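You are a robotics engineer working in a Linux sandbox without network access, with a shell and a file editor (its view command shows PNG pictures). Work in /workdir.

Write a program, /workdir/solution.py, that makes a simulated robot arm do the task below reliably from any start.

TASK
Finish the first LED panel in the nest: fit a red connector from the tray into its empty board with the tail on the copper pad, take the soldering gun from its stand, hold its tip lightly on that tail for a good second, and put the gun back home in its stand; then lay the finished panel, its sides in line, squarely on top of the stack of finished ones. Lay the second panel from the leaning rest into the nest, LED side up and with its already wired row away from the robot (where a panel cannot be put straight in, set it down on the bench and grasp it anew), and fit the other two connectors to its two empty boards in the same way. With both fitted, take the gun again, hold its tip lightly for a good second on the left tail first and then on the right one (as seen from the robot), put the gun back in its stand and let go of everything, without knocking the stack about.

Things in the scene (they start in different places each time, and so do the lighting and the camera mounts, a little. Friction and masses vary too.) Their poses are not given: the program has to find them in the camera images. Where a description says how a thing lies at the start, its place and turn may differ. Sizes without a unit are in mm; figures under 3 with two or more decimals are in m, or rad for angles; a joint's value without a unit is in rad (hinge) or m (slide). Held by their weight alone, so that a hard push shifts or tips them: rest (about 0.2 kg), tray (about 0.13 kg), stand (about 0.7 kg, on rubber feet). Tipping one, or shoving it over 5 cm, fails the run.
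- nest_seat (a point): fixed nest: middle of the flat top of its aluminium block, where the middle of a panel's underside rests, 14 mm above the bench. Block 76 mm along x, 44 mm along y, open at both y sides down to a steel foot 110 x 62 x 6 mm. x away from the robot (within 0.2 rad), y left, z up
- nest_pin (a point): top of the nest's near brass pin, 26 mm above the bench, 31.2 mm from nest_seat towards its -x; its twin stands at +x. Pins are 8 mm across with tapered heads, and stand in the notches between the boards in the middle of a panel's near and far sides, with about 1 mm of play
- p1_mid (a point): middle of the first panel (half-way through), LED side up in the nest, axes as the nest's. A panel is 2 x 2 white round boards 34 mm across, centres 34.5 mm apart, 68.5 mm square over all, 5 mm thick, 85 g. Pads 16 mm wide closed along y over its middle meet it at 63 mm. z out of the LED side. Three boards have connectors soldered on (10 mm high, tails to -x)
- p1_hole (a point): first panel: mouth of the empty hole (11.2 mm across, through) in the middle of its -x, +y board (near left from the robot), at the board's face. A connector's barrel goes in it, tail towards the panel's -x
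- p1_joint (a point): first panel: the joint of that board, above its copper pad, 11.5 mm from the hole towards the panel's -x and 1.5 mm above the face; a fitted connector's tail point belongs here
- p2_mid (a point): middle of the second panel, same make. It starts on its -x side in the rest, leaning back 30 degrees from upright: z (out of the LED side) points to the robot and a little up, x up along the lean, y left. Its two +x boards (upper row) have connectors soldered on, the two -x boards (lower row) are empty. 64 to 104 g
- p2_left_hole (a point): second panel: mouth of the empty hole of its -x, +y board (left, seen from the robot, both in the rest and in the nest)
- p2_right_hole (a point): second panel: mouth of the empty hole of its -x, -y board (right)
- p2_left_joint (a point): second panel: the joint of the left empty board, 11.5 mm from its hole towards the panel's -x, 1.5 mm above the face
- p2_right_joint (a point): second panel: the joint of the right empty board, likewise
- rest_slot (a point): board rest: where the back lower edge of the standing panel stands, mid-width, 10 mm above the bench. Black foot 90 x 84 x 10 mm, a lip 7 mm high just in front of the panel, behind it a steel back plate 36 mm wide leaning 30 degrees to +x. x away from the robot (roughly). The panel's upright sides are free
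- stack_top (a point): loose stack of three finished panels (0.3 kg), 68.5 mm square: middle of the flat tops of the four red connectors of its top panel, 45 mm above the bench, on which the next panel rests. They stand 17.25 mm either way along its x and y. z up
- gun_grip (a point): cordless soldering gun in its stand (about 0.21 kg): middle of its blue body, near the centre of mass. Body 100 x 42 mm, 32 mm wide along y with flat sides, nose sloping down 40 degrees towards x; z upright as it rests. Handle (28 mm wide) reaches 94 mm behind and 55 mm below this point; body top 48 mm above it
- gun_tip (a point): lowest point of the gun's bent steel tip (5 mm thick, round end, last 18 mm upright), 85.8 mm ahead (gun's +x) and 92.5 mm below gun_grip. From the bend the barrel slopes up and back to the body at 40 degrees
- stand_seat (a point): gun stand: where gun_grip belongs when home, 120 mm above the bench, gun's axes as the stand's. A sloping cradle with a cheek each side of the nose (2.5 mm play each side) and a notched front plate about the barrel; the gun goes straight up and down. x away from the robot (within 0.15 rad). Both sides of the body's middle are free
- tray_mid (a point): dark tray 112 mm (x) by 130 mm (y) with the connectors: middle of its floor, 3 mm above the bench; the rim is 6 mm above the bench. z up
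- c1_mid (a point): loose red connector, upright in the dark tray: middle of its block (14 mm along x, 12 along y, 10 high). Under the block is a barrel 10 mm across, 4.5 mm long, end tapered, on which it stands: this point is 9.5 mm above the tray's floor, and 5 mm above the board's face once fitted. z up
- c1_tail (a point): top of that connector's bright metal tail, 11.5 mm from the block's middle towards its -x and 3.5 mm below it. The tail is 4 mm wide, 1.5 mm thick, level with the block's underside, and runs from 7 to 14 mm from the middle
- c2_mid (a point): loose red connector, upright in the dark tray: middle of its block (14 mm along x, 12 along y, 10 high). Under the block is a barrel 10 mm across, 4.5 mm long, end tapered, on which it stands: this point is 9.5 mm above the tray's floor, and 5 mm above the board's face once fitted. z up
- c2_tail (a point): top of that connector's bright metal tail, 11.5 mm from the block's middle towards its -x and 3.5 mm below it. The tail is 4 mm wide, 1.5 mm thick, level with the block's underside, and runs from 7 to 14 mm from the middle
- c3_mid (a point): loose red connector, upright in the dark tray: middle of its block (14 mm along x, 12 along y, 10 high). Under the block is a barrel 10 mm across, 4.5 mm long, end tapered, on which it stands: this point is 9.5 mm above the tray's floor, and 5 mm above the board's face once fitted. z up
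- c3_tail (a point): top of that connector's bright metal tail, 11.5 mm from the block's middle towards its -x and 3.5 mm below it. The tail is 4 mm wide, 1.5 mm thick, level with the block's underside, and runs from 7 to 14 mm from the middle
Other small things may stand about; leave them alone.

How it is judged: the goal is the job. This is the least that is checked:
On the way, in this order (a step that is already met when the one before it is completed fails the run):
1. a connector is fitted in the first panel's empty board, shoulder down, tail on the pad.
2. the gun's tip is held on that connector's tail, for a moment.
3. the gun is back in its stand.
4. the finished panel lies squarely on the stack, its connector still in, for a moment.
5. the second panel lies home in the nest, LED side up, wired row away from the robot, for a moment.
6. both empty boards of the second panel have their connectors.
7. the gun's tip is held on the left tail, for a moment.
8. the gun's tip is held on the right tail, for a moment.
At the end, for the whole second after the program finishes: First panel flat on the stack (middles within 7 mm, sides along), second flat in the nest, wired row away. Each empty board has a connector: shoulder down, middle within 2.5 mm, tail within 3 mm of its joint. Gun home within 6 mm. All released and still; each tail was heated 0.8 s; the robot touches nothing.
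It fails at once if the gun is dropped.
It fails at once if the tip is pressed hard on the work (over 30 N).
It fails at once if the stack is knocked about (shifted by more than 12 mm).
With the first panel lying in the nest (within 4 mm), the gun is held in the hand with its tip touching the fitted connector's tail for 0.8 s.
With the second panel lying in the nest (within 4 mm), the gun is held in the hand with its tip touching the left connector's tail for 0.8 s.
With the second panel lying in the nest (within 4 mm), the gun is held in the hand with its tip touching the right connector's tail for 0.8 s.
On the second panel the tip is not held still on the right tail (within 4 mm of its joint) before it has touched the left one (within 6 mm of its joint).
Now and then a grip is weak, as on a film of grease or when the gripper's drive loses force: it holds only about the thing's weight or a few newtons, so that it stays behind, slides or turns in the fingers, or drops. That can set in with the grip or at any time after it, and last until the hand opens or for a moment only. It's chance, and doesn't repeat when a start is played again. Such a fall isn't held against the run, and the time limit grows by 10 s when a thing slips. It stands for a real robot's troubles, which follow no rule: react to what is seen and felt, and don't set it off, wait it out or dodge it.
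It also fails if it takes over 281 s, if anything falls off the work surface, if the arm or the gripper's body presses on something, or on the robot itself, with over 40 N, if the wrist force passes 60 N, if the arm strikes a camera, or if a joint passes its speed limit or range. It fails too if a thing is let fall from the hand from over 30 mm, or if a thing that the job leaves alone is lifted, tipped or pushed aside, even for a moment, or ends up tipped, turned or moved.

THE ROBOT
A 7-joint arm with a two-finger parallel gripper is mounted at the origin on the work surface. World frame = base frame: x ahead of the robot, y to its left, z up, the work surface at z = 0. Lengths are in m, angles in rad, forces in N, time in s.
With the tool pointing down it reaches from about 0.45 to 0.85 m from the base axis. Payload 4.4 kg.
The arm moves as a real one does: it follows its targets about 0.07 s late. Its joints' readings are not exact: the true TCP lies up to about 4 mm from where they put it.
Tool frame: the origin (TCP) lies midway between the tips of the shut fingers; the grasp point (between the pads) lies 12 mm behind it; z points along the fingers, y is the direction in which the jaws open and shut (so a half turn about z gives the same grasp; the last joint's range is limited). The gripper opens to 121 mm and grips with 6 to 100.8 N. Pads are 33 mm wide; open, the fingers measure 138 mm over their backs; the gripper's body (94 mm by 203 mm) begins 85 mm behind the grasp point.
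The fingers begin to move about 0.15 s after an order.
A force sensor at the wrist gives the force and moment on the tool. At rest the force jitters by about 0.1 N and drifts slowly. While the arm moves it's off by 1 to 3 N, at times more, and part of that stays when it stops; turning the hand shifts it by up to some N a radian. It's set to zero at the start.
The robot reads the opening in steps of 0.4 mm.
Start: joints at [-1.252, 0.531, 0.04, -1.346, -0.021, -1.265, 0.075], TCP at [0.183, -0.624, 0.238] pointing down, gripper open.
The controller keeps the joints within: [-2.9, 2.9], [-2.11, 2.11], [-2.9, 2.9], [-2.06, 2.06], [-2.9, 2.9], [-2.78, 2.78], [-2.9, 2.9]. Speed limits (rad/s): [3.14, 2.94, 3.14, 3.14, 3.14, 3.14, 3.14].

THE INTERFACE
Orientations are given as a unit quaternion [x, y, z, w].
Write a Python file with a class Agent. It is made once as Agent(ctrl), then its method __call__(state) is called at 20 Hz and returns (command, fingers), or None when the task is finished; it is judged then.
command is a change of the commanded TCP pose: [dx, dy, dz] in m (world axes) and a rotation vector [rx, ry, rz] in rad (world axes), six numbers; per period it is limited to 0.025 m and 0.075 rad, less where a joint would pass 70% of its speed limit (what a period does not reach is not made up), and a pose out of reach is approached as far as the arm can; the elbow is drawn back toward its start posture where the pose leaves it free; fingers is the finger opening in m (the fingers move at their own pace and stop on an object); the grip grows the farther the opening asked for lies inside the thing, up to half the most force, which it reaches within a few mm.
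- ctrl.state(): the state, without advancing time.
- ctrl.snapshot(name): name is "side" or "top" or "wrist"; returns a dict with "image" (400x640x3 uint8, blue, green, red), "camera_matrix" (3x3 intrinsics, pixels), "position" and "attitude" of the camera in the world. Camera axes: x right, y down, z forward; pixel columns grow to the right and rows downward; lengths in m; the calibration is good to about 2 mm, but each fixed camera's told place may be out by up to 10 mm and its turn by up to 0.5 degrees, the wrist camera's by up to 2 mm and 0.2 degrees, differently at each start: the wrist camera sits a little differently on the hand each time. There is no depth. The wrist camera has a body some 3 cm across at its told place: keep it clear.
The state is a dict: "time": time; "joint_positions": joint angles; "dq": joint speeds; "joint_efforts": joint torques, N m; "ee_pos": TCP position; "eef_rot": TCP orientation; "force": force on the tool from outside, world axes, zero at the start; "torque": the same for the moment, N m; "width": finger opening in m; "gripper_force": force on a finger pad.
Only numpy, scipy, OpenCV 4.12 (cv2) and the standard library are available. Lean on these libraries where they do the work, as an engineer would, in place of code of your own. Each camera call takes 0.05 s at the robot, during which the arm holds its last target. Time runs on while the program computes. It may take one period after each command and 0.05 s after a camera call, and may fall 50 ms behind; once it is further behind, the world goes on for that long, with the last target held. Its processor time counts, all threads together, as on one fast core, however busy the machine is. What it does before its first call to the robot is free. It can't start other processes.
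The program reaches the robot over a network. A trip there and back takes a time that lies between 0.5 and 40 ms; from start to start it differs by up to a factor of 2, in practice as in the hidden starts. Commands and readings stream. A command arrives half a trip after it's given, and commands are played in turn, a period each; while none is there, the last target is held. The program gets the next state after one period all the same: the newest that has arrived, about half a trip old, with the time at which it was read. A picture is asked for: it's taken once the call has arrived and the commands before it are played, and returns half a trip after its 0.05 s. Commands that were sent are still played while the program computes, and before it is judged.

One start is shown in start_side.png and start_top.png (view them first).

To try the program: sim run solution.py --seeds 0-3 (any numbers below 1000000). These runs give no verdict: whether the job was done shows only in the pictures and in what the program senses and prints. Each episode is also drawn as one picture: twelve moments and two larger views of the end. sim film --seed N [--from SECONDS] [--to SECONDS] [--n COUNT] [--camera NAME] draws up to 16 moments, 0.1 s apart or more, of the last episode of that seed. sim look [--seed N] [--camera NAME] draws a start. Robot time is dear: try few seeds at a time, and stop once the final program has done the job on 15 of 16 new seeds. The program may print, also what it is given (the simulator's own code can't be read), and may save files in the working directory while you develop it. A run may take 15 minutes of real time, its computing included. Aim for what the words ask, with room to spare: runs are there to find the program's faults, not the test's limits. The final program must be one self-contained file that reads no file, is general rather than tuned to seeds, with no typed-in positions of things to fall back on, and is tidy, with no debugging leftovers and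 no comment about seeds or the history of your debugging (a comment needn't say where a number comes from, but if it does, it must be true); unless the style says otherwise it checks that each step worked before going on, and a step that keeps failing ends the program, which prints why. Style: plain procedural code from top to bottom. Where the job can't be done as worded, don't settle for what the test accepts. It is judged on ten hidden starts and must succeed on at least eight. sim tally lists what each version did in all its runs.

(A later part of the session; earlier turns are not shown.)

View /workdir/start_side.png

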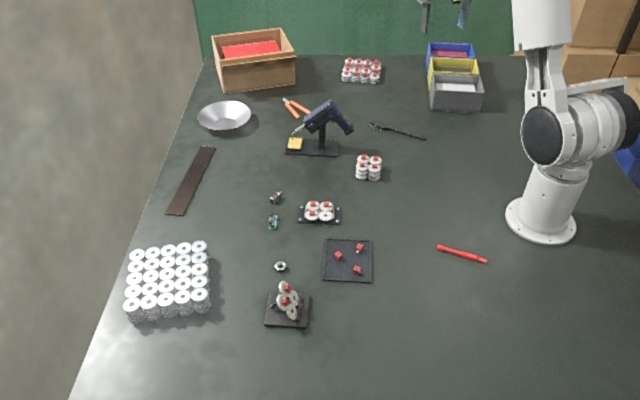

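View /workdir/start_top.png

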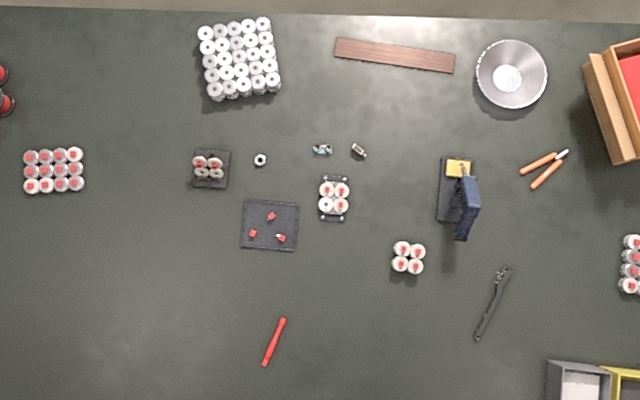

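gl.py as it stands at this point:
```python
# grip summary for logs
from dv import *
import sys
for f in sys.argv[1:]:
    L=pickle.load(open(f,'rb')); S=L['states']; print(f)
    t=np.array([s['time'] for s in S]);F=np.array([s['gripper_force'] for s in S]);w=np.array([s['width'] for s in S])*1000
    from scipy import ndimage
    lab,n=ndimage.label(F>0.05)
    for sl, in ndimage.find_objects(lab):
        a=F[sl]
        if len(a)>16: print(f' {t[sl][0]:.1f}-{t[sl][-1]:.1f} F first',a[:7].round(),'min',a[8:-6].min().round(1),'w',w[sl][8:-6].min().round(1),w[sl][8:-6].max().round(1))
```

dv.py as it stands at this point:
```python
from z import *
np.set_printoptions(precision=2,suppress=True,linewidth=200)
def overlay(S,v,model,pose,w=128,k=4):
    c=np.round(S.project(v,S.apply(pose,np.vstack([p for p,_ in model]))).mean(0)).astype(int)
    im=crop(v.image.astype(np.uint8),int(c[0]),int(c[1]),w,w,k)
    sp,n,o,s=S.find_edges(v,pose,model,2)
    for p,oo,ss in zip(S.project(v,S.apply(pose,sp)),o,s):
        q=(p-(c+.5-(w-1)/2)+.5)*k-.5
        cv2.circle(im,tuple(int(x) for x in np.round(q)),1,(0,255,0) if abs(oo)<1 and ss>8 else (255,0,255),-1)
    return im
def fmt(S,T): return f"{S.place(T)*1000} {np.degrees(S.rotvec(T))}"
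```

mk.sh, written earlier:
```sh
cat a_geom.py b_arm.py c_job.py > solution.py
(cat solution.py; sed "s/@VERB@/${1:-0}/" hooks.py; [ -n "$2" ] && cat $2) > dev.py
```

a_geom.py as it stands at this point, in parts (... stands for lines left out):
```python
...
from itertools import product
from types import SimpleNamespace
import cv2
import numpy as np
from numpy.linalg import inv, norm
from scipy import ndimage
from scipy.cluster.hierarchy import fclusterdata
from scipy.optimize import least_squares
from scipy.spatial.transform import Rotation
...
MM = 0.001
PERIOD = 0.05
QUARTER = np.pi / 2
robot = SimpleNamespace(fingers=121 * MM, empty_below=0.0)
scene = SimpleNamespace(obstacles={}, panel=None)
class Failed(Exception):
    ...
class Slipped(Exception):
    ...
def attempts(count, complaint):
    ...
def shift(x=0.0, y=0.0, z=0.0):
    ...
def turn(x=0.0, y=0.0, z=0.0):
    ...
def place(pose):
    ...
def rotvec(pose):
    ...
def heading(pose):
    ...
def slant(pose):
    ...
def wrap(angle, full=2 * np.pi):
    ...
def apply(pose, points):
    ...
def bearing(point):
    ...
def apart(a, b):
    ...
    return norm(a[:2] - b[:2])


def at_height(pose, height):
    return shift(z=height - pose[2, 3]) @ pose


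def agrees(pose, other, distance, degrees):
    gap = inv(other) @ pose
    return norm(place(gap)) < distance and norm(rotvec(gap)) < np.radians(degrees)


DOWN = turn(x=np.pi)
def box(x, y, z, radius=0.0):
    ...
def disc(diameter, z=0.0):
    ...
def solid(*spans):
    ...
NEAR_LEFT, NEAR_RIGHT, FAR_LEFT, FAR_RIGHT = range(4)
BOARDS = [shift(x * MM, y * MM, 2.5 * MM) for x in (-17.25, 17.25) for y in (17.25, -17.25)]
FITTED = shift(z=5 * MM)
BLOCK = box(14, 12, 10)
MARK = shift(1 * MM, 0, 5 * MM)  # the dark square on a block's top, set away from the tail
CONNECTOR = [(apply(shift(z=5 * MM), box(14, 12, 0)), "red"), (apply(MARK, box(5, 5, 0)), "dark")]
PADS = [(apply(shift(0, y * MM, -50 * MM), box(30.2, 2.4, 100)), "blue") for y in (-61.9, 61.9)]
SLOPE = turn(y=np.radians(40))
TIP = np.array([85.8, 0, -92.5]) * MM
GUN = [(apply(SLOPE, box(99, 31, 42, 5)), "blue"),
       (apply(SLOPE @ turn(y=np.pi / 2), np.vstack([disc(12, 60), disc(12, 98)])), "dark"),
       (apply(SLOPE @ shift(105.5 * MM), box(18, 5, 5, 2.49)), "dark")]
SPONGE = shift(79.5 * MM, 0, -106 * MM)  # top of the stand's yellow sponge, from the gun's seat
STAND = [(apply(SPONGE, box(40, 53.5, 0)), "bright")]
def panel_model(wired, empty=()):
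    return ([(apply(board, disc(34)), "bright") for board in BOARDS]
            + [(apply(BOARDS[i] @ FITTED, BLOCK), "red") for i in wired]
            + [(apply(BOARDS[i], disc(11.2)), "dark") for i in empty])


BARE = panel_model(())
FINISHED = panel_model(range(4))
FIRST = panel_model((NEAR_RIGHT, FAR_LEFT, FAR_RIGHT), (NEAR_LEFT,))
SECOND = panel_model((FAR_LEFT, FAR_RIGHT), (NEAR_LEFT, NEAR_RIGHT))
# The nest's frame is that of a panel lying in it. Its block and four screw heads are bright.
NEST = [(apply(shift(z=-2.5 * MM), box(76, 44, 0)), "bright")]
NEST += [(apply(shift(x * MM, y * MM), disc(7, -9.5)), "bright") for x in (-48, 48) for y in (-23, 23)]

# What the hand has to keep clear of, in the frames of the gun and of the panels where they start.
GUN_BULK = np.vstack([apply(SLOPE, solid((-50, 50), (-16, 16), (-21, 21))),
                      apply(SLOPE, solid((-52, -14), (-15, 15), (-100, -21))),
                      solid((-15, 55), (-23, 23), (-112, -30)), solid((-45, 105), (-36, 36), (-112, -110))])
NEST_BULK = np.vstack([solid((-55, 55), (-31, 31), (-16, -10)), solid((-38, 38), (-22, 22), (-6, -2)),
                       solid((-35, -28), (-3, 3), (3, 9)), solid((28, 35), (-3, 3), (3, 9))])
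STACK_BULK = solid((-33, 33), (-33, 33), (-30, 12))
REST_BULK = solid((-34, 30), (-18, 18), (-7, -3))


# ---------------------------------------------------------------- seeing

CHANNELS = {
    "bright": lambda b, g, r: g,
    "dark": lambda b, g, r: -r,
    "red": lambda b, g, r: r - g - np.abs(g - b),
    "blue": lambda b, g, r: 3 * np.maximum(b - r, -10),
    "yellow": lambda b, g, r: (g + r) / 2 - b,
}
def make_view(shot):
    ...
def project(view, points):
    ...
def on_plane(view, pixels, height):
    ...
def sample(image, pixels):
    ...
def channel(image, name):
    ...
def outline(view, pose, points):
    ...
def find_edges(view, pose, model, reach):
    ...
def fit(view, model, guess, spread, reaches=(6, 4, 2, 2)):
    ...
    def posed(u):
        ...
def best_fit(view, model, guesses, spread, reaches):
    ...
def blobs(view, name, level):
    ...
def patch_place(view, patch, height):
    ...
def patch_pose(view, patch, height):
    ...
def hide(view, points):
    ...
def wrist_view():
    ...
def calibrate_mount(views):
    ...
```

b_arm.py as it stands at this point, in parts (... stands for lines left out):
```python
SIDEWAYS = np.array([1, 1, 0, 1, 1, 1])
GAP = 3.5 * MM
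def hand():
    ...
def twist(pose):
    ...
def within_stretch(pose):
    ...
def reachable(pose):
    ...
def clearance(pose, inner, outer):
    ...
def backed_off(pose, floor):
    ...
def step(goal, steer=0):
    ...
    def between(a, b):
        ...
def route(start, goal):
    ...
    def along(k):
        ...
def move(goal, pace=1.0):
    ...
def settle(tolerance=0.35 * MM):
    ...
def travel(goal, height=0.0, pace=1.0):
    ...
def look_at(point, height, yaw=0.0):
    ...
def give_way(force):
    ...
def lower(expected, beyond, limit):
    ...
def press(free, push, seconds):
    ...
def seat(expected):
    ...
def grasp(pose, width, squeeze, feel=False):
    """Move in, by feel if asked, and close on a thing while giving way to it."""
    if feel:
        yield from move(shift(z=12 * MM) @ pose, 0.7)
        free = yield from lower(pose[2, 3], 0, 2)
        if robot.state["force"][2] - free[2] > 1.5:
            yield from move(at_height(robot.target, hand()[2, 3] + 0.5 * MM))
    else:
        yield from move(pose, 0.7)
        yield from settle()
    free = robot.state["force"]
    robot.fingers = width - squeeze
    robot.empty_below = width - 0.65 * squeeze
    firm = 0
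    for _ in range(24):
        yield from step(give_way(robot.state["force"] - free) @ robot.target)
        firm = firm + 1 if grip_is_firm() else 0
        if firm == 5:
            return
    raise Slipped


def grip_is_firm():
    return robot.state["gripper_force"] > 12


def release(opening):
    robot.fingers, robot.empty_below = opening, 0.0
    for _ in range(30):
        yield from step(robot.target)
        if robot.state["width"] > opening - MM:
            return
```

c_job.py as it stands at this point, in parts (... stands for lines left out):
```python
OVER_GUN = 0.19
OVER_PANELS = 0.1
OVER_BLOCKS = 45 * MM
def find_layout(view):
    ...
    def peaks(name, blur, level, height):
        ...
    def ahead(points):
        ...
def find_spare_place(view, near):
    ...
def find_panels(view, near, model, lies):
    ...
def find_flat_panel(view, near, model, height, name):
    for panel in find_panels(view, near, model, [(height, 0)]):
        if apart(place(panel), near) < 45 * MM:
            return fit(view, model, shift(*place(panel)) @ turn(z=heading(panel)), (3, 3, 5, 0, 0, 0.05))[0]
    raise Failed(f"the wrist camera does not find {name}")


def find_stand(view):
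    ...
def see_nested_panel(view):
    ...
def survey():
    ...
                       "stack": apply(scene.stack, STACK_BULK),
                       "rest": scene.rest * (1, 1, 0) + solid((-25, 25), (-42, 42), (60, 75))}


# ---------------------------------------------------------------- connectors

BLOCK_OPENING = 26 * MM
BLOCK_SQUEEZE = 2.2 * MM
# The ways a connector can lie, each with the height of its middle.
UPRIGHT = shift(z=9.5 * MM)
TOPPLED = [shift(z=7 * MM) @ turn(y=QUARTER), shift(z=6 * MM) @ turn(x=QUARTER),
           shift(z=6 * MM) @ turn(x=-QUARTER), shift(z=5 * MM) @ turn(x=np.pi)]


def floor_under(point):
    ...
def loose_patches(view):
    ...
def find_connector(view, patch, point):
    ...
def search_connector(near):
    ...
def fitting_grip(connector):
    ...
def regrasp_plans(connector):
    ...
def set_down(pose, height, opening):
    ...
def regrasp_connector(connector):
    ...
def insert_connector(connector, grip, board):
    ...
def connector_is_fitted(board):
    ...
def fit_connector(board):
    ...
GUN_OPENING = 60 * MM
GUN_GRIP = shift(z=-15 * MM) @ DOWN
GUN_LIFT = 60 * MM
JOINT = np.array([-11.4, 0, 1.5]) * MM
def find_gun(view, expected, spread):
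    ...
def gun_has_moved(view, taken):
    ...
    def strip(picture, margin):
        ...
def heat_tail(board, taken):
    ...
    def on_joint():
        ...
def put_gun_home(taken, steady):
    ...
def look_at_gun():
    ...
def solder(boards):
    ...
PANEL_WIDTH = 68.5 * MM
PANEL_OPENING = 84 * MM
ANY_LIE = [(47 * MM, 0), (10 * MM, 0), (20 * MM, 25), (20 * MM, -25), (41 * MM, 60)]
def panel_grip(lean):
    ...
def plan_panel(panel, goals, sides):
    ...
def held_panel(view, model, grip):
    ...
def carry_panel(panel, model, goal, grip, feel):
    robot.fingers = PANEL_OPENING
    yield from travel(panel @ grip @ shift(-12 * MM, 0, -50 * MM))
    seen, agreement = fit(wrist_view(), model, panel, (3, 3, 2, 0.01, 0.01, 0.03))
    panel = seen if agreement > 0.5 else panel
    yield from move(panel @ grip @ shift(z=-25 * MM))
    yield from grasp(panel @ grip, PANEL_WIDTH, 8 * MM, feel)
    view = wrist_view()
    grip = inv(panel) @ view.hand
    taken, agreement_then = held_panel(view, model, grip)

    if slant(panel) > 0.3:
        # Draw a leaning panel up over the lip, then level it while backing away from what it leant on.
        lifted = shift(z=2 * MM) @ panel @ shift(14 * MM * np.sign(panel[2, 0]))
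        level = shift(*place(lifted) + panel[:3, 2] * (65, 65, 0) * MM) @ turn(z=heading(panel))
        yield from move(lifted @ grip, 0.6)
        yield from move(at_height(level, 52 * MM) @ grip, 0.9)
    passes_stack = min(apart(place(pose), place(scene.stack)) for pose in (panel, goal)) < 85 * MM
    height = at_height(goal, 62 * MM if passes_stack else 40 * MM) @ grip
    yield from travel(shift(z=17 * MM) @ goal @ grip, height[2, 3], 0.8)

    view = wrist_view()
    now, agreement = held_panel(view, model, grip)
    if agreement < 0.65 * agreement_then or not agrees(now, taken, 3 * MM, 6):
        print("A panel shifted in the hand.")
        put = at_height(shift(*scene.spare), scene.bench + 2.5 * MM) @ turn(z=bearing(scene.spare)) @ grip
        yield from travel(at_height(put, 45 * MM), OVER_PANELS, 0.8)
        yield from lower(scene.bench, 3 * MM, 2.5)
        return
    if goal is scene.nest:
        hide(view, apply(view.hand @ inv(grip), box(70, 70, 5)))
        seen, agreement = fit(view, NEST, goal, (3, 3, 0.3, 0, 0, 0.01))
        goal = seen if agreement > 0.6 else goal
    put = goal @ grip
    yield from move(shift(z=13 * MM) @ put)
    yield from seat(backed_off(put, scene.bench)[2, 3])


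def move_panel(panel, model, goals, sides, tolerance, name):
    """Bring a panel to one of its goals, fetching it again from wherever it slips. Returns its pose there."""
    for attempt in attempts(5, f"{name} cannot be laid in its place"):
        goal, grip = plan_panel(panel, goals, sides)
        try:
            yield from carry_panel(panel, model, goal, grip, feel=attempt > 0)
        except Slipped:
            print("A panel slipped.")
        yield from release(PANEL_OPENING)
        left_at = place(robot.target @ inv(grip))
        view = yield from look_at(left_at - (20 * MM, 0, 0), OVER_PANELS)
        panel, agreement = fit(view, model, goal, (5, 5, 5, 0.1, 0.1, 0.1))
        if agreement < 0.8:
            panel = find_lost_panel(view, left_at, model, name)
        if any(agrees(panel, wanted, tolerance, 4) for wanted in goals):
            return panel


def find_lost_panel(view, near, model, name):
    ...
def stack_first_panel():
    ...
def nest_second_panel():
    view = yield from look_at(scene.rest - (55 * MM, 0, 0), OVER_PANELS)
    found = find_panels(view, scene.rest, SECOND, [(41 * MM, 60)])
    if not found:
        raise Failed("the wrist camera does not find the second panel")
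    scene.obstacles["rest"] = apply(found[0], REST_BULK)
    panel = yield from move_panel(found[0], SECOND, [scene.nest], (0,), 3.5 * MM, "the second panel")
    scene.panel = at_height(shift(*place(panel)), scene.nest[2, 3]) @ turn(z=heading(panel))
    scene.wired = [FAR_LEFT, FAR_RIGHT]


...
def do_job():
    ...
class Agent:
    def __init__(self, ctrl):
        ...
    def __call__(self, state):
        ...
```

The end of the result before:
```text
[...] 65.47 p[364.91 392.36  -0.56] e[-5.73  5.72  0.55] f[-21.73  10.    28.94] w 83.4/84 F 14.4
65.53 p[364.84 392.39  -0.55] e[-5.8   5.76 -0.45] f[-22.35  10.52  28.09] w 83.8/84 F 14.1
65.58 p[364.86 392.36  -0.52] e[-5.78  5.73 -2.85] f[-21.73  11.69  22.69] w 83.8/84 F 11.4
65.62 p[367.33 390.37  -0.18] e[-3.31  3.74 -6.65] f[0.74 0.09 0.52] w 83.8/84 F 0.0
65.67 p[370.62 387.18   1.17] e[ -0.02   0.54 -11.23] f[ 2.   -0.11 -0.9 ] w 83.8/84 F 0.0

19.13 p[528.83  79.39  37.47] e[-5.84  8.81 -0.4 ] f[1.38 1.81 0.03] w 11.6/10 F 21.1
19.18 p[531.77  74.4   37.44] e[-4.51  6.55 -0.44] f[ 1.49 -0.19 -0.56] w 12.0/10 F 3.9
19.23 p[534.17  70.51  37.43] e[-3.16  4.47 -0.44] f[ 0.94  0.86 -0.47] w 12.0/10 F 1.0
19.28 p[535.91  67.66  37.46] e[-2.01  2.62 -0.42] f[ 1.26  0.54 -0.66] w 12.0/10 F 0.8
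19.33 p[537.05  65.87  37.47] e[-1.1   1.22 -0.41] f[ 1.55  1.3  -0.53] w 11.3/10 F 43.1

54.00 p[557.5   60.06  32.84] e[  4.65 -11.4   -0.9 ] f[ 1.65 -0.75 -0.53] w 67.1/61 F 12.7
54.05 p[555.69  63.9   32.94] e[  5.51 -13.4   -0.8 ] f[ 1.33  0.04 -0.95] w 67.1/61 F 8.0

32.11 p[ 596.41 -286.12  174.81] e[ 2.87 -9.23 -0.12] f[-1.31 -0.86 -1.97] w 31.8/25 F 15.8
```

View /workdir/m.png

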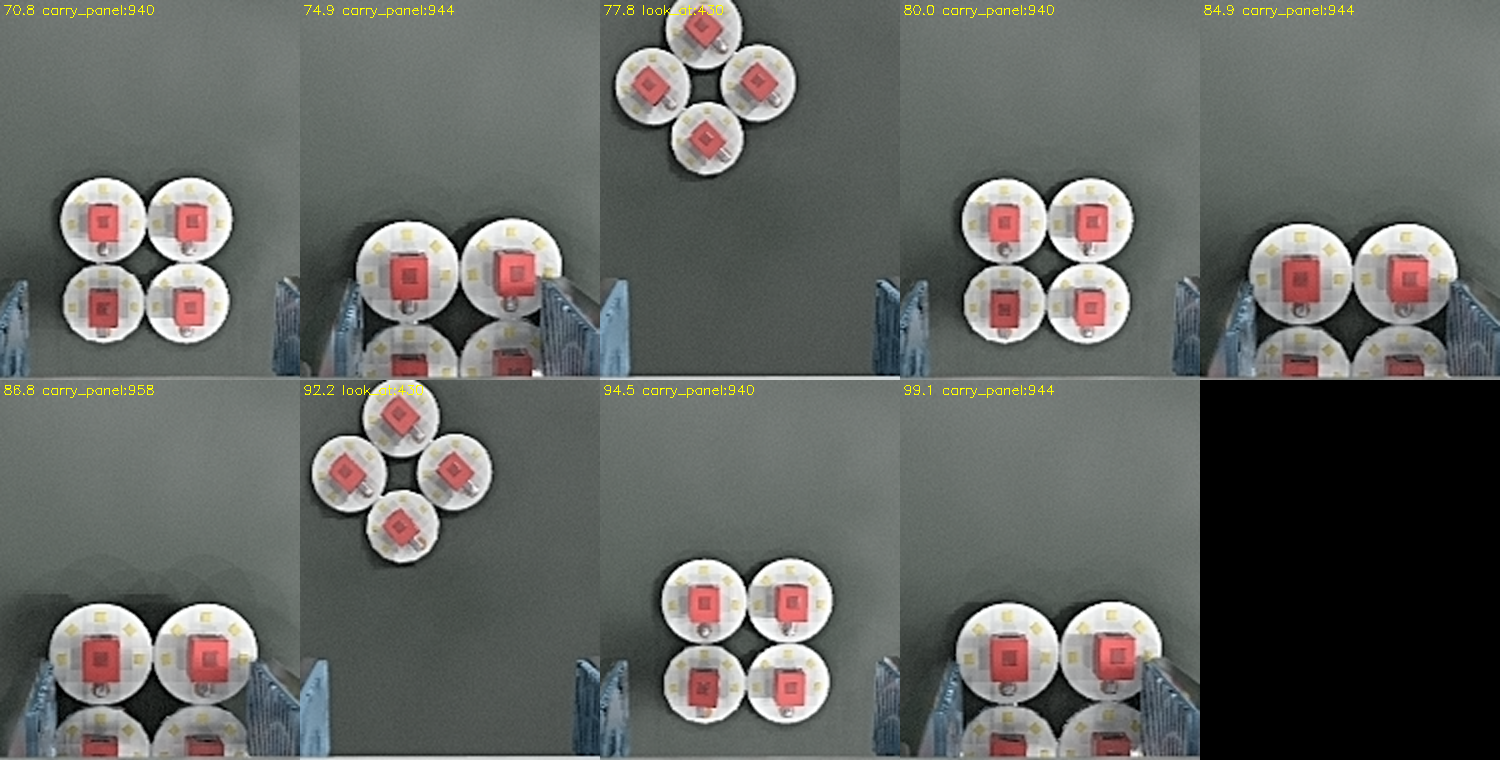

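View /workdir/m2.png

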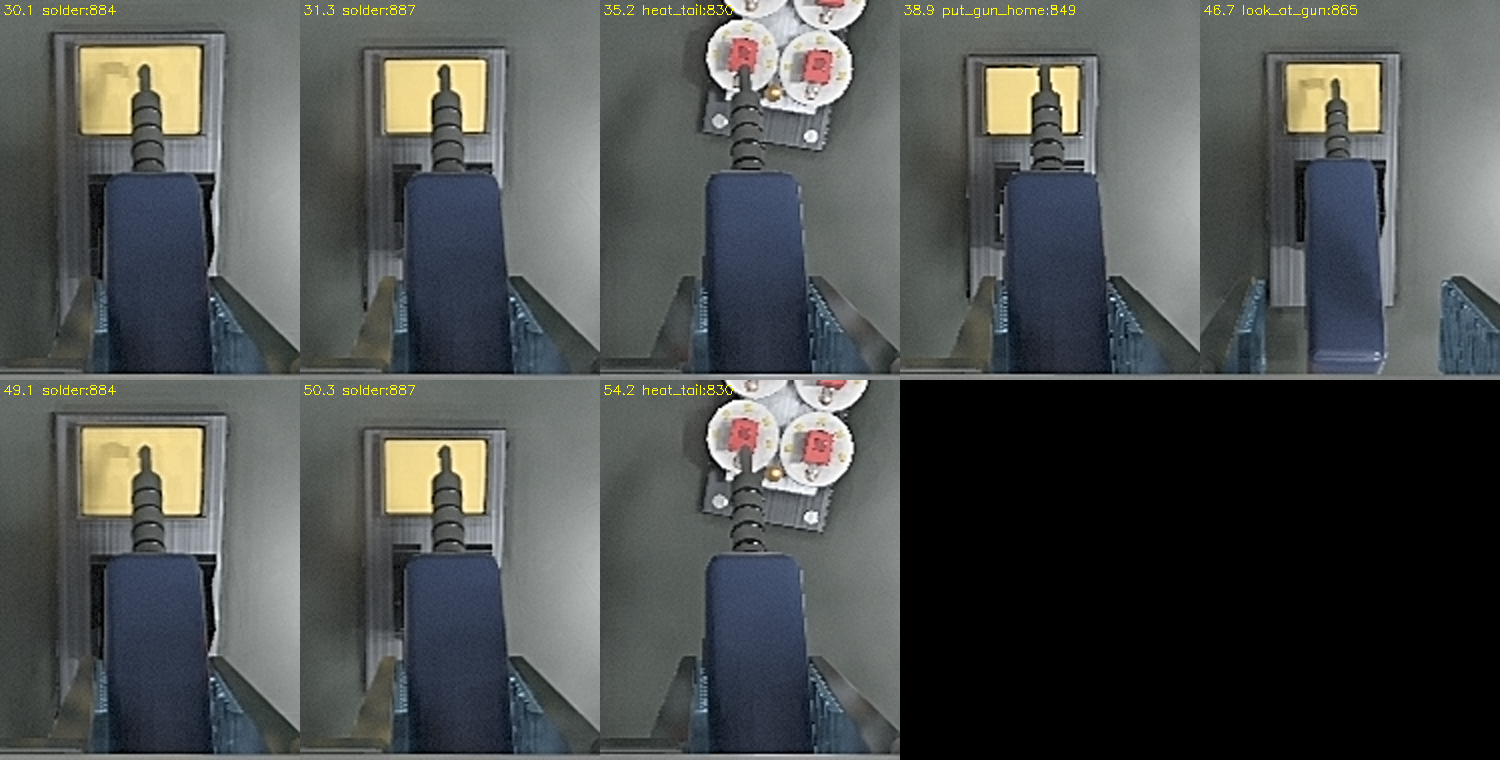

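```bash
cd /workdir; cat > ed.py <<'E'
def sub(f,a,b):
    s=open(f).read(); assert s.count(a)==1,(f,a,s.count(a)); open(f,'w').write(s.replace(a,b))
E
python3 - <<'E'
from ed import sub
sub('a_geom.py','solid((-33, 33), (-33, 33), (-30, 12))','solid((-31, 31), (-31, 31), (-30, 12))')
sub('b_arm.py','''        free = yield from lower(pose[2, 3], 0, 2)
        if robot.state["force"][2] - free[2] > 1.5:
            yield from move(at_height(robot.target, hand()[2, 3] + 0.5 * MM))
''','''        free = yield from lower(pose[2, 3], 2 * MM, 2)
        if robot.state["force"][2] - free[2] > 1.5:
            yield from step(at_height(robot.target, hand()[2, 3] + 0.2 * MM))
''')
sub('b_arm.py','''def release(opening):
    robot.fingers, robot.empty_below = opening, 0.0
    for _ in range(30):
        yield from step(robot.target)
''','''def release(opening):
    """Open the hand, rising a little so that the fingertips do not scrape."""
    robot.fingers, robot.empty_below = opening, 0.0
    for _ in range(30):
        yield from step(shift(z=0.25 * MM) @ robot.target)
''')
sub('c_job.py','BLOCK_SQUEEZE = 2.2 * MM','BLOCK_SQUEEZE = 1.6 * MM')
sub('c_job.py','PANEL_WIDTH, 8 * MM, feel)','PANEL_WIDTH, 3.2 * MM, feel)')
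sub('c_job.py','panel, (3, 3, 2, 0.01, 0.01, 0.03))','panel, (3, 3, 2, 0, 0, 0.03))')
sub('c_job.py','''        if any(agrees(panel, wanted, tolerance, 4) for wanted in goals):
''','''        if slant(panel) < np.radians(3.5):
            panel = levelled(panel)
        if any(agrees(panel, wanted, tolerance, 3.5) for wanted in goals):
''')
sub('a_geom.py','def agrees(','''def levelled(pose):
    return shift(*place(pose)) @ turn(z=heading(pose))


def agrees(''')
sub('c_job.py','fit(view, model, shift(*place(panel)) @ turn(z=heading(panel)),','fit(view, model, levelled(panel),')
sub('c_job.py','at_height(shift(*place(panel)), scene.nest[2, 3]) @ turn(z=heading(panel))','at_height(levelled(panel), scene.nest[2, 3])')
sub('c_job.py','shift(*place(lifted) + panel[:3, 2] * (65, 65, 0) * MM) @ turn(z=heading(panel))','shift(*65 * MM * panel[:2, 2]) @ levelled(lifted)')
E
cat > x_lie.py <<'E'
# lay the three connectors down in other attitudes
def lay_down(c, odd, where, tip=QUARTER):
    for k, a, yaw in product((odd, odd + 2), (.78, -.78), np.arange(12) * .52):
        base = c @ turn(z=k * QUARTER)
        g = turn(y=a) @ DOWN @ shift(-6 * MM * np.sign(a), 0, -2 * MM)
        put = shift(where[0], where[1], 17 * MM) @ turn(z=yaw) @ turn(y=-tip * np.sign(a)) @ g
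        if all(reachable(p) and clearance(p, 0, .03) > GAP for p in (base @ g, put)): break
    else:
        print("no plan"); return
    yield from travel(shift(z=25 * MM) @ base @ g, .06)
    yield from grasp(base @ g, (14 if odd else 12) * MM, 1.6 * MM)
    yield from set_down(put, .06, BLOCK_OPENING)
def do_job():
    robot.target = hand()
    robot.mount = robot.told_mount = inv(hand()) @ make_view(robot.ctrl.snapshot("wrist")).camera
    yield from survey()
    robot.fingers = 26 * MM
    spots = [scene.spare + (.04 * i, 0, 0) for i in (-1, 0, 1)]
    for odd, p, tip in zip((0, 1, 0), spots, (QUARTER, QUARTER, 1.0)):
        c = yield from search_connector(None)
        yield from lay_down(c, odd, p, tip)
    for p in spots + [scene.spare + (0, .08, 0)]:
        yield from look_at(p, .045)
E
sh mk.sh 1 x_lie.py; cp dev.py dev2.py; sh mk.sh 1; (sim run dev2.py --seeds 0 > out2.txt; sim run dev.py --seeds 25,35,19,34 > out.txt);  cat out2.txt; grep -v -e held_panel -e 'match [01].[089]' -e look_at_gun -e 'solder:' out.txt;  python3 gl.py $(grep -o 'd/log\S*' out.txt) | grep -v 'min 50'; python3 - <<'E'
from dv import *
import re
L=pickle.load(open(re.findall(r'd/log\S+',open('out2.txt').read())[0],'rb'))
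V=L['views'][-4:]
cv2.imwrite('m.png',grid([crop(v.image,317,135,64,64,8) for v in V[:3]]+[crop(V[3].image,425,135,128,128,4)],2))
E
```

View /workdir/m.png

```text
seed 0: ran (54.63 s, 0.19 s of it while the program computed)
  peaks (forces smoothed over 0.04 s; joint_speed as a share of its limit): {'wrist_N': 3.78, 'joint_speed': 0.69}
  printed:
    8.4 calibrate_mount:313 q=0.83 d=[-0.56  0.8  -0.53] [0. 0. 0.]
    15.6 grasp w=10.9 F=20.4 q=[-0.27  0.86  0.19 -1.62  0.48 -1.22  0.63]
    26.8 lower set_down:733 dz=-3.2 f=[-0.08 -0.46  2.29]
    no plan
    39.1 grasp w=10.9 F=20.0 q=[-0.14  0.88  0.21 -1.56  0.48 -1.24  0.68]
    46.3 lower set_down:733 dz=-3.3 f=[ 0.23 -0.51  2.16]
    d/log_5109_1372_532.pkl
seed 0 drawn, picture: /workdir/pics/film_16_0.png
1 run
seed 25: ran (191.18 s, 0.33 s of it while the program computed)
  peaks (forces smoothed over 0.04 s; joint_speed as a share of its limit): {'wrist_N': 11.94, 'joint_speed': 0.51}
  printed:
    18.7 grasp w=11.3 F=39.4 q=[ 0.51  0.58 -0.03 -2.    0.1  -0.6  -2.19]
    26.2 lower seat:475 dz=-0.5 f=[-0.85  0.61  5.03]
    28.2 connector_is_fitted:776 q=0.99 d=[-0.33  0.16  0.  ] [0.   0.   0.29]
    33.6 grasp w=31.8 F=50.4 q=[-0.42  0.67 -0.03 -1.47  0.02 -1.   -0.6 ]
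    41.1 lower heat_tail:841 dz=-0.4 f=[-0.65  0.6   2.01]
    49.7 lower put_gun_home:863 dz=0.2 f=[-2.16  0.34  5.18]
    plan [564.38 -20.5   15.59] [0.   0.   0.76] -> [ 453.66 -211.22   48.51] [1.58 0.   0.  ] [5.69 4.25]
    54.8 carry_panel:945 q=0.86 d=[ 0.49 -1.12  0.06] [ 0.    0.   -0.05]
    57.6 grasp w=66.3 F=44.6 q=[ 0.06  0.66 -0.04 -1.81  0.04 -0.67 -0.02]
    64.0 lower seat:475 dz=-1.9 f=[-0.56  0.76  7.22]
    66.7 move_panel:991 q=0.97 d=[-0.01  1.74 -1.54] [-1.11 -0.91 -0.26]
    plan [575.19 335.61  40.55] [ -6.02 -57.14 -11.61] -> [564.42 -20.89  15.39] [ 0.69 -0.   28.67] [17.25  4.25]
    74.0 carry_panel:945 q=0.74 d=[ 0.08 -1.48 -1.46] [-0.    0.    0.17]
    76.6 grasp w=66.3 F=41.6 q=[ 1.14  0.84 -0.51 -1.83 -0.2  -0.28  1.24]
    83.0 carry_panel:973 q=1.00 d=[ 0.68 -0.74 -0.08] [0.  0.  0.2]
    85.5 lower seat:475 dz=1.5 f=[0.91 0.39 3.92]
    88.7 move_panel:991 q=0.99 d=[-1.64 -0.03 -0.24] [-0.26 -3.27  0.29]
    97.5 lower grasp:488 dz=-1.6 f=[0.06 0.31 0.27]
    98.0 grasp w=11.3 F=41.9 q=[ 0.41  0.6  -0.04 -1.98  0.22 -0.75  0.45]
    104.1 lower set_down:733 dz=-2.1 f=[-0.61 -0.14  5.43]
    114.4 lower grasp:488 dz=-2.0 f=[0.86 0.07 0.06]
    114.9 grasp w=11.3 F=43.8 q=[ 0.92  0.65 -0.05 -1.87  0.05 -0.62 -0.2 ]
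    122.2 lower seat:475 dz=-2.5 f=[-1.21  0.51  6.27]
    124.3 connector_is_fitted:776 q=1.00 d=[-0.24  0.5   0.  ] [0.   0.   0.32]
    133.7 lower grasp:488 dz=-2.0 f=[ 0.02 -0.37  0.26]
    134.2 grasp w=13.2 F=40.2 q=[ 0.67  0.59 -0.08 -2.    0.08 -0.66 -0.02]
    140.0 lower set_down:733 dz=-2.5 f=[-0.38 -0.3   4.78]
    150.5 lower grasp:488 dz=-1.9 f=[-0.35 -0.33  0.54]
    151.0 grasp w=11.3 F=43.5 q=[ 0.91  0.64 -0.04 -1.88  0.04 -0.62 -0.18]
    158.5 lower seat:475 dz=-2.5 f=[-0.57  0.2   5.24]
    160.6 connector_is_fitted:776 q=0.99 d=[-0.22  0.33  0.  ] [0.   0.   0.14]
    166.0 grasp w=31.8 F=50.4 q=[-0.44  0.67 -0.01 -1.47  0.   -1.   -0.59]
    173.6 lower heat_tail:841 dz=-0.4 f=[-0.27  0.13  1.25]
    179.6 lower heat_tail:841 dz=-0.6 f=[ 0.01 -0.38  1.75]
    188.0 lower put_gun_home:863 dz=0.1 f=[-2.13  0.25  4.99]
    Job done.
    d/log_4113_1980_1896.pkl
seed 35: ran (187.24 s, 0.3 s of it while the program computed)
  peaks (forces smoothed over 0.04 s; joint_speed as a share of its limit): {'wrist_N': 10.51, 'joint_speed': 0.44}
  printed:
    17.4 grasp w=11.3 F=42.0 q=[ 0.55  0.6  -0.08 -1.98  0.08 -0.57 -0.21]
    22.7 lower seat:475 dz=-0.5 f=[-0.29 -0.29  3.81]
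    24.8 connector_is_fitted:776 q=0.99 d=[0.02 0.35 0.  ] [ 0.    0.   -0.28]
    30.4 grasp w=31.8 F=50.1 q=[-0.3   0.65 -0.03 -1.5   0.02 -0.99 -0.31]
    37.8 lower heat_tail:841 dz=0.9 f=[-0.47  0.22  1.26]
    46.4 lower put_gun_home:863 dz=0.5 f=[-2.58  0.5   3.51]
    plan [561.67  52.32  14.3 ] [ 0.    0.   11.06] -> [ 411.76 -118.96   47.65] [-12.65  -0.     9.  ] [3.9  4.25]
    51.1 carry_panel:945 q=0.72 d=[ 0.34 -1.31  0.42] [0.   0.   0.02]
    53.1 grasp w=66.3 F=46.4 q=[ 0.15  0.73  0.02 -1.67 -0.02 -0.9  -0.02]
    59.8 lower seat:475 dz=-2.1 f=[0.38 1.01 8.32]
    62.7 move_panel:991 q=0.97 d=[-0.41  1.81 -0.45] [-1.11  1.01 -0.01]
    plan [581.81 344.23  38.78] [ -4.34 -57.36  -7.81] -> [561.85  51.63  14.38] [11.03 -0.   28.74] [17.25  4.25]
    69.6 carry_panel:945 q=0.83 d=[ 0.41 -1.65 -2.  ] [-0.    0.    0.21]
    72.2 grasp w=66.3 F=43.8 q=[ 1.13  0.84 -0.5  -1.83 -0.19 -0.25  1.16]
    78.3 carry_panel:973 q=0.95 d=[-0.12 -1.03 -0.14] [0.   0.   0.14]
    80.7 lower seat:475 dz=1.6 f=[0.58 0.22 3.7 ]
    83.7 move_panel:991 q=0.95 d=[-1.68 -0.05 -0.42] [-0.54 -1.86  0.23]
    92.1 lower grasp:488 dz=-1.7 f=[0.38 0.39 0.04]
    92.7 grasp w=11.3 F=43.6 q=[ 0.64  0.62 -0.11 -2.01 -0.05 -0.71 -0.45]
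    98.3 lower set_down:733 dz=-2.3 f=[-0.13 -0.21  3.6 ]
    108.0 lower grasp:488 dz=-2.0 f=[-0.03  0.14  0.04]
    108.5 grasp w=11.6 F=45.6 q=[ 0.82  0.67 -0.05 -1.82  0.05 -0.65  0.23]
    115.0 lower seat:475 dz=-1.9 f=[-0.94  0.17  4.32]
    117.2 connector_is_fitted:776 q=0.93 d=[0.34 0.46 0.  ] [ 0.    0.   -0.08]
    126.4 lower grasp:488 dz=-2.0 f=[-0.32 -0.06  0.32]
    127.0 grasp w=11.3 F=44.5 q=[ 0.64  0.6  -0.06 -1.97  0.09 -0.68  0.11]
    135.4 lower set_down:733 dz=-2.5 f=[-1.06 -0.24  5.07]
    147.4 lower grasp:488 dz=-1.9 f=[-0.12 -0.39 -0.49]
    148.0 grasp w=11.6 F=45.1 q=[ 0.87  0.69 -0.13 -1.8   0.13 -0.66  0.66]
    155.1 lower seat:475 dz=-1.9 f=[-0.76  0.47  7.52]
    157.2 connector_is_fitted:776 q=0.97 d=[-0.04  0.11  0.  ] [ 0.   0.  -0.1]
    162.6 grasp w=31.8 F=50.4 q=[-0.3   0.65 -0.02 -1.51  0.02 -0.98 -0.29]
    170.0 lower heat_tail:841 dz=1.0 f=[-0.84 -0.21  1.73]
    175.7 lower heat_tail:841 dz=1.2 f=[-0.3  -0.31  1.3 ]
    184.2 lower put_gun_home:863 dz=0.0 f=[-0.76  0.13  3.09]
    Job done.
    d/log_4176_1989_1857.pkl
seed 19: ran (233.85 s, 0.72 s of it while the program computed)
  peaks (forces smoothed over 0.04 s; joint_speed as a share of its limit): {'wrist_N': 13.28, 'joint_speed': 0.51}
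  printed:
    8.9 calibrate_mount:313 q=0.80 d=[ 0.95 -0.35  0.03] [0. 0. 0.]
    16.7 grasp w=11.3 F=41.4 q=[ 0.63  0.59 -0.07 -2.    0.09 -0.61  0.17]
    21.4 lower seat:475 dz=4.7 f=[ 0.35 -0.23  4.38]
    31.0 lower set_down:733 dz=4.9 f=[-1.22 -0.75  8.96]
    40.6 lower grasp:488 dz=-1.9 f=[-0.42 -0.22 -0.02]
    41.2 grasp w=11.6 F=45.0 q=[ 0.93  0.63 -0.07 -1.92  0.07 -0.6   0.02]
    48.2 lower seat:475 dz=-2.6 f=[-1.26  0.65  5.64]
    50.3 connector_is_fitted:776 q=0.99 d=[0.22 0.48 0.  ] [ 0.    0.   -0.44]
    56.0 grasp w=31.8 F=50.4 q=[-0.4   0.68  0.01 -1.45 -0.   -1.01 -0.39]
    64.1 lower heat_tail:841 dz=-0.2 f=[-0.04  0.22  1.57]
    73.3 lower put_gun_home:863 dz=0.2 f=[-1.8  -0.52  3.24]
    plan [586.58  27.65  15.18] [ 0.    0.   -7.99] -> [ 401.95 -219.73   47.22] [3.78 0.   6.  ] [4.97 4.25]
    78.0 carry_panel:945 q=0.85 d=[ 0.56 -0.15  0.62] [ 0.   0.  -0.2]
    80.0 grasp w=66.3 F=45.5 q=[ 0.09  0.73  0.01 -1.65  0.02 -0.86  0.23]
    87.2 lower seat:475 dz=-0.6 f=[0.54 0.76 7.66]
    90.0 move_panel:991 q=0.95 d=[ 0.56  1.5  -0.26] [-1.23  0.22 -0.23]
    plan [530.97 362.23  40.47] [ -0.8  -57.67  -1.57] -> [587.08  27.67  14.74] [-9.55 -0.   28.84] [17.25  4.25]
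    97.8 carry_panel:945 q=0.80 d=[-0.53 -1.62 -1.41] [-0.  -0.   0.1]
    100.3 grasp w=66.3 F=38.2 q=[ 1.23  0.82 -0.54 -1.93 -0.12 -0.16  1.06]
    106.7 carry_panel:973 q=1.00 d=[-0.08  0.41  0.1 ] [0.   0.   0.06]
    109.0 lower seat:475 dz=1.8 f=[0.34 0.06 3.57]
    112.1 move_panel:991 q=0.92 d=[-1.76 -0.03  0.02] [-0.32 -2.05  0.06]
    120.3 grasp w=11.3 F=41.2 q=[ 0.55  0.59 -0.07 -1.98  0.08 -0.57 -0.67]
    126.0 lower seat:475 dz=-0.6 f=[-1.45  0.57  4.54]
    128.1 connector_is_fitted:776 q=0.96 d=[-0.43  0.37  0.  ] [0.   0.   0.12]
    137.5 lower grasp:488 dz=-2.0 f=[ 0.06 -0.21  0.28]
    138.0 grasp w=13.6 F=45.1 q=[ 0.66  0.61 -0.13 -2.02 -0.05 -0.69 -0.52]
    144.4 lower set_down:733 dz=-2.6 f=[-0.47 -0.08  3.23]
    156.6 lower grasp:488 dz=-2.3 f=[ 0.18 -0.15  0.42]
    A connector slipped.
    168.2 lower grasp:488 dz=-2.3 f=[-0.25  0.6   0.05]
    168.7 grasp w=11.6 F=45.8 q=[ 0.98  0.65 -0.13 -1.9   0.13 -0.6  -0.36]
    176.1 lower seat:475 dz=-2.6 f=[-1.22  0.37  5.6 ]
    178.2 connector_is_fitted:776 q=0.94 d=[-0.01  0.16  0.  ] [ 0.    0.   -0.11]
    183.9 grasp w=31.8 F=40.9 q=[-0.4   0.68  0.   -1.45 -0.   -1.01 -0.39]
    193.2 lower heat_tail:841 dz=-4.9 f=[-0.68 -0.13  0.54]
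    The gun is not steady in the hand.
    197.4 find_gun:813 q=0.78 d=[0.01 0.   0.3 ] [ 0.   -0.04  0.  ]
    203.9 lower put_gun_home:863 dz=-1.6 f=[-1.97  0.26  3.78]
    208.5 grasp w=31.8 F=50.3 q=[-0.41  0.67  0.03 -1.46 -0.02 -1.01 -0.39]
    216.1 lower heat_tail:841 dz=0.0 f=[-0.37 -0.23  1.85]
    222.0 lower heat_tail:841 dz=-0.1 f=[0.17 0.05 2.15]
    230.7 lower put_gun_home:863 dz=0.4 f=[-2.73  1.29  6.03]
    Job done.
    d/log_4185_1936_2323.pkl
seed 34: ran (179.57 s, 0.37 s of it while the program computed)
  peaks (forces smoothed over 0.04 s; joint_speed as a share of its limit): {'wrist_N': 11.69, 'joint_speed': 0.42}
  printed:
    14.9 grasp w=11.3 F=38.4 q=[ 0.38  0.65 -0.21 -1.89  0.22 -0.62  0.73]
    20.2 lower seat:475 dz=-0.4 f=[-0.29  0.43  5.8 ]
    22.5 connector_is_fitted:776 q=1.00 d=[0.03 0.52 0.  ] [0.   0.   0.01]
    27.6 grasp w=31.8 F=21.2 q=[-0.46  0.67 -0.01 -1.47  0.01 -1.   -0.53]
    The gun slipped.
    32.6 grasp w=31.8 F=50.3 q=[-0.48  0.66  0.02 -1.48 -0.01 -1.   -0.51]
    41.0 lower heat_tail:841 dz=-0.4 f=[-0.36 -0.11  1.91]
    50.0 lower put_gun_home:863 dz=0.1 f=[-1.58  0.8   6.19]
    plan [537.83 -22.01  15.8 ] [0.   0.   4.28] -> [ 475.63 -128.97   48.16] [26.15 -0.    0.  ] [5.76 4.25]
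    54.5 carry_panel:945 q=0.85 d=[ 0.39 -0.8   0.27] [ 0.    0.   -0.09]
    57.2 grasp w=66.3 F=44.5 q=[ 0.06  0.63 -0.05 -1.88  0.05 -0.63 -0.09]
    63.2 lower seat:475 dz=-1.3 f=[-0.39  0.58  8.28]
    66.0 move_panel:991 q=0.98 d=[ 0.24  1.59 -1.2 ] [-1.06 -0.77 -0.17]
    plan [634.92 317.91  40.66] [  3.39 -57.29   5.96] -> [537.8  -22.31  15.58] [ 4.18  0.   28.68] [17.25  4.25]
    72.3 carry_panel:945 q=0.71 d=[-0.49 -1.88 -0.55] [0.   0.   0.13]
    74.9 grasp w=66.3 F=39.0 q=[ 0.89  0.78 -0.37 -1.83 -0.   -0.13  0.56]
    81.1 carry_panel:973 q=1.00 d=[ 0.76 -0.3  -0.01] [ 0.    0.   -0.02]
    83.5 lower seat:475 dz=1.4 f=[-0.02 -0.12  3.61]
    86.4 move_panel:991 q=0.94 d=[-1.36  0.29 -0.11] [-0.22 -2.9   0.1 ]
    92.9 grasp w=11.3 F=38.0 q=[ 0.48  0.66 -0.19 -1.85  0.2  -0.64  0.9 ]
    98.2 lower seat:475 dz=-0.2 f=[-0.95  0.66  6.56]
    100.5 connector_is_fitted:776 q=1.00 d=[0.25 0.29 0.  ] [ 0.    0.   -0.03]
    109.9 grasp w=11.3 F=38.6 q=[ 0.25  0.64  0.06 -1.86 -0.06 -0.65 -2.39]
    116.1 lower seat:475 dz=7.6 f=[-0.31 -0.59  4.06]
    125.7 lower set_down:733 dz=3.7 f=[0.07 0.37 6.73]
    135.6 lower grasp:488 dz=-2.1 f=[-0.27  0.49 -0.  ]
    136.1 grasp w=11.3 F=43.8 q=[ 0.73  0.65 -0.06 -1.87  0.06 -0.62  0.  ]
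    143.1 lower seat:475 dz=-2.9 f=[-0.3   0.51  5.35]
    145.3 connector_is_fitted:776 q=0.98 d=[0.35 0.28 0.  ] [0.  0.  0.3]
    150.7 grasp w=31.8 F=50.4 q=[-0.45  0.67 -0.02 -1.47  0.02 -1.   -0.52]
    159.5 lower heat_tail:841 dz=-2.3 f=[-0.22  0.38  2.42]
    167.6 lower heat_tail:841 dz=-0.7 f=[-0.17  0.06  1.2 ]
    176.5 lower put_gun_home:863 dz=0.1 f=[-1.02  0.72  5.45]
    Job done.
    d/log_5211_1213_1780.pkl
seed 19 drawn, picture: /workdir/pics/film_20_19.png
seed 25 drawn, picture: /workdir/pics/film_20_25.png
seed 34 drawn, picture: /workdir/pics/film_20_34.png
seed 35 drawn, picture: /workdir/pics/film_20_35.png
4 run
d/log_4113_1980_1896.pkl
 18.5-26.6 F first [33. 39. 39. 39. 39. 39. 39.] min 39.4 w 11.3 11.3
 57.4-64.5 F first [32. 43. 44. 45. 45. 45. 45.] min 44.6 w 66.3 66.3
 76.4-85.9 F first [ 0. 30. 39. 41. 42. 42. 42.] min 41.6 w 66.3 66.3
 97.8-104.2 F first [36. 41. 42. 42. 42. 42. 42.] min 41.9 w 11.3 11.3
 114.7-122.7 F first [38. 43. 44. 44. 44. 44. 44.] min 43.8 w 11.3 11.3
 134.0-140.1 F first [ 8. 37. 40. 40. 40. 40. 40.] min 40.2 w 13.2 13.2
 150.8-159.0 F first [38. 43. 43. 44. 44. 44. 44.] min 43.5 w 11.3 11.3
d/log_4176_1989_1857.pkl
 17.2-23.2 F first [34. 41. 42. 42. 42. 42. 42.] min 42.0 w 11.3 11.3
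 52.8-60.2 F first [ 0. 30. 44. 46. 46. 46. 46.] min 46.4 w 66.3 66.3
 72.0-81.2 F first [27. 41. 43. 44. 44. 44. 44.] min 43.8 w 66.3 66.3
 92.5-98.5 F first [35. 43. 44. 44. 44. 44. 44.] min 43.6 w 11.3 11.3
 108.3-115.5 F first [38. 45. 46. 46. 46. 46. 46.] min 45.5 w 11.6 11.6
 126.8-135.5 F first [36. 44. 44. 44. 44. 45. 45.] min 44.5 w 11.3 11.3
 147.8-155.9 F first [37. 45. 45. 45. 45. 45. 45.] min 1.5 w 11.6 14.0
d/log_4185_1936_2323.pkl
 16.5-31.2 F first [33. 40. 41. 41. 41. 41. 41.] min 0.8 w 10.9 12.0
 41.0-48.7 F first [37. 44. 45. 45. 45. 45. 45.] min 45.0 w 11.3 11.6
 79.7-87.6 F first [ 0. 29. 43. 45. 45. 46. 46.] min 45.5 w 66.3 66.3
 100.1-109.4 F first [22. 35. 38. 38. 38. 38. 38.] min 38.2 w 66.3 66.3
 120.1-126.4 F first [33. 40. 41. 41. 41. 41. 41.] min 41.2 w 11.3 11.3
 137.7-144.5 F first [ 1. 12. 40. 45. 45. 45. 45.] min 45.1 w 13.6 13.6
 156.9-157.9 F first [38. 45. 46. 46. 12.  2.  1.] min 0.5 w 12.0 12.0
 168.5-176.6 F first [38. 45. 46. 46. 46. 46. 46.] min 45.7 w 11.6 11.6
 183.7-204.1 F first [50. 50. 50. 50. 41. 38. 38.] min 38.3 w 31.8 31.8
d/log_5211_1213_1780.pkl
 14.8-20.7 F first [30. 37. 38. 38. 38. 38. 38.] min 38.4 w 11.3 11.3
 27.4-28.6 F first [50. 50. 50. 50. 21.  6.  6.] min 5.6 w 31.8 31.8
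 56.9-63.7 F first [ 0. 28. 42. 44. 44. 44. 44.] min 44.5 w 66.3 66.3
 74.7-83.9 F first [24. 36. 38. 39. 39. 39. 39.] min 39.1 w 66.3 66.3
 92.7-98.6 F first [29. 37. 38. 38. 38. 38. 38.] min 38.0 w 11.3 11.3
 109.7-125.9 F first [30. 38. 38. 39. 39. 39. 39.] min 0.7 w 10.9 12.0
 135.9-143.5 F first [36. 43. 44. 44. 44. 44. 44.] min 43.8 w 11.3 11.3
```

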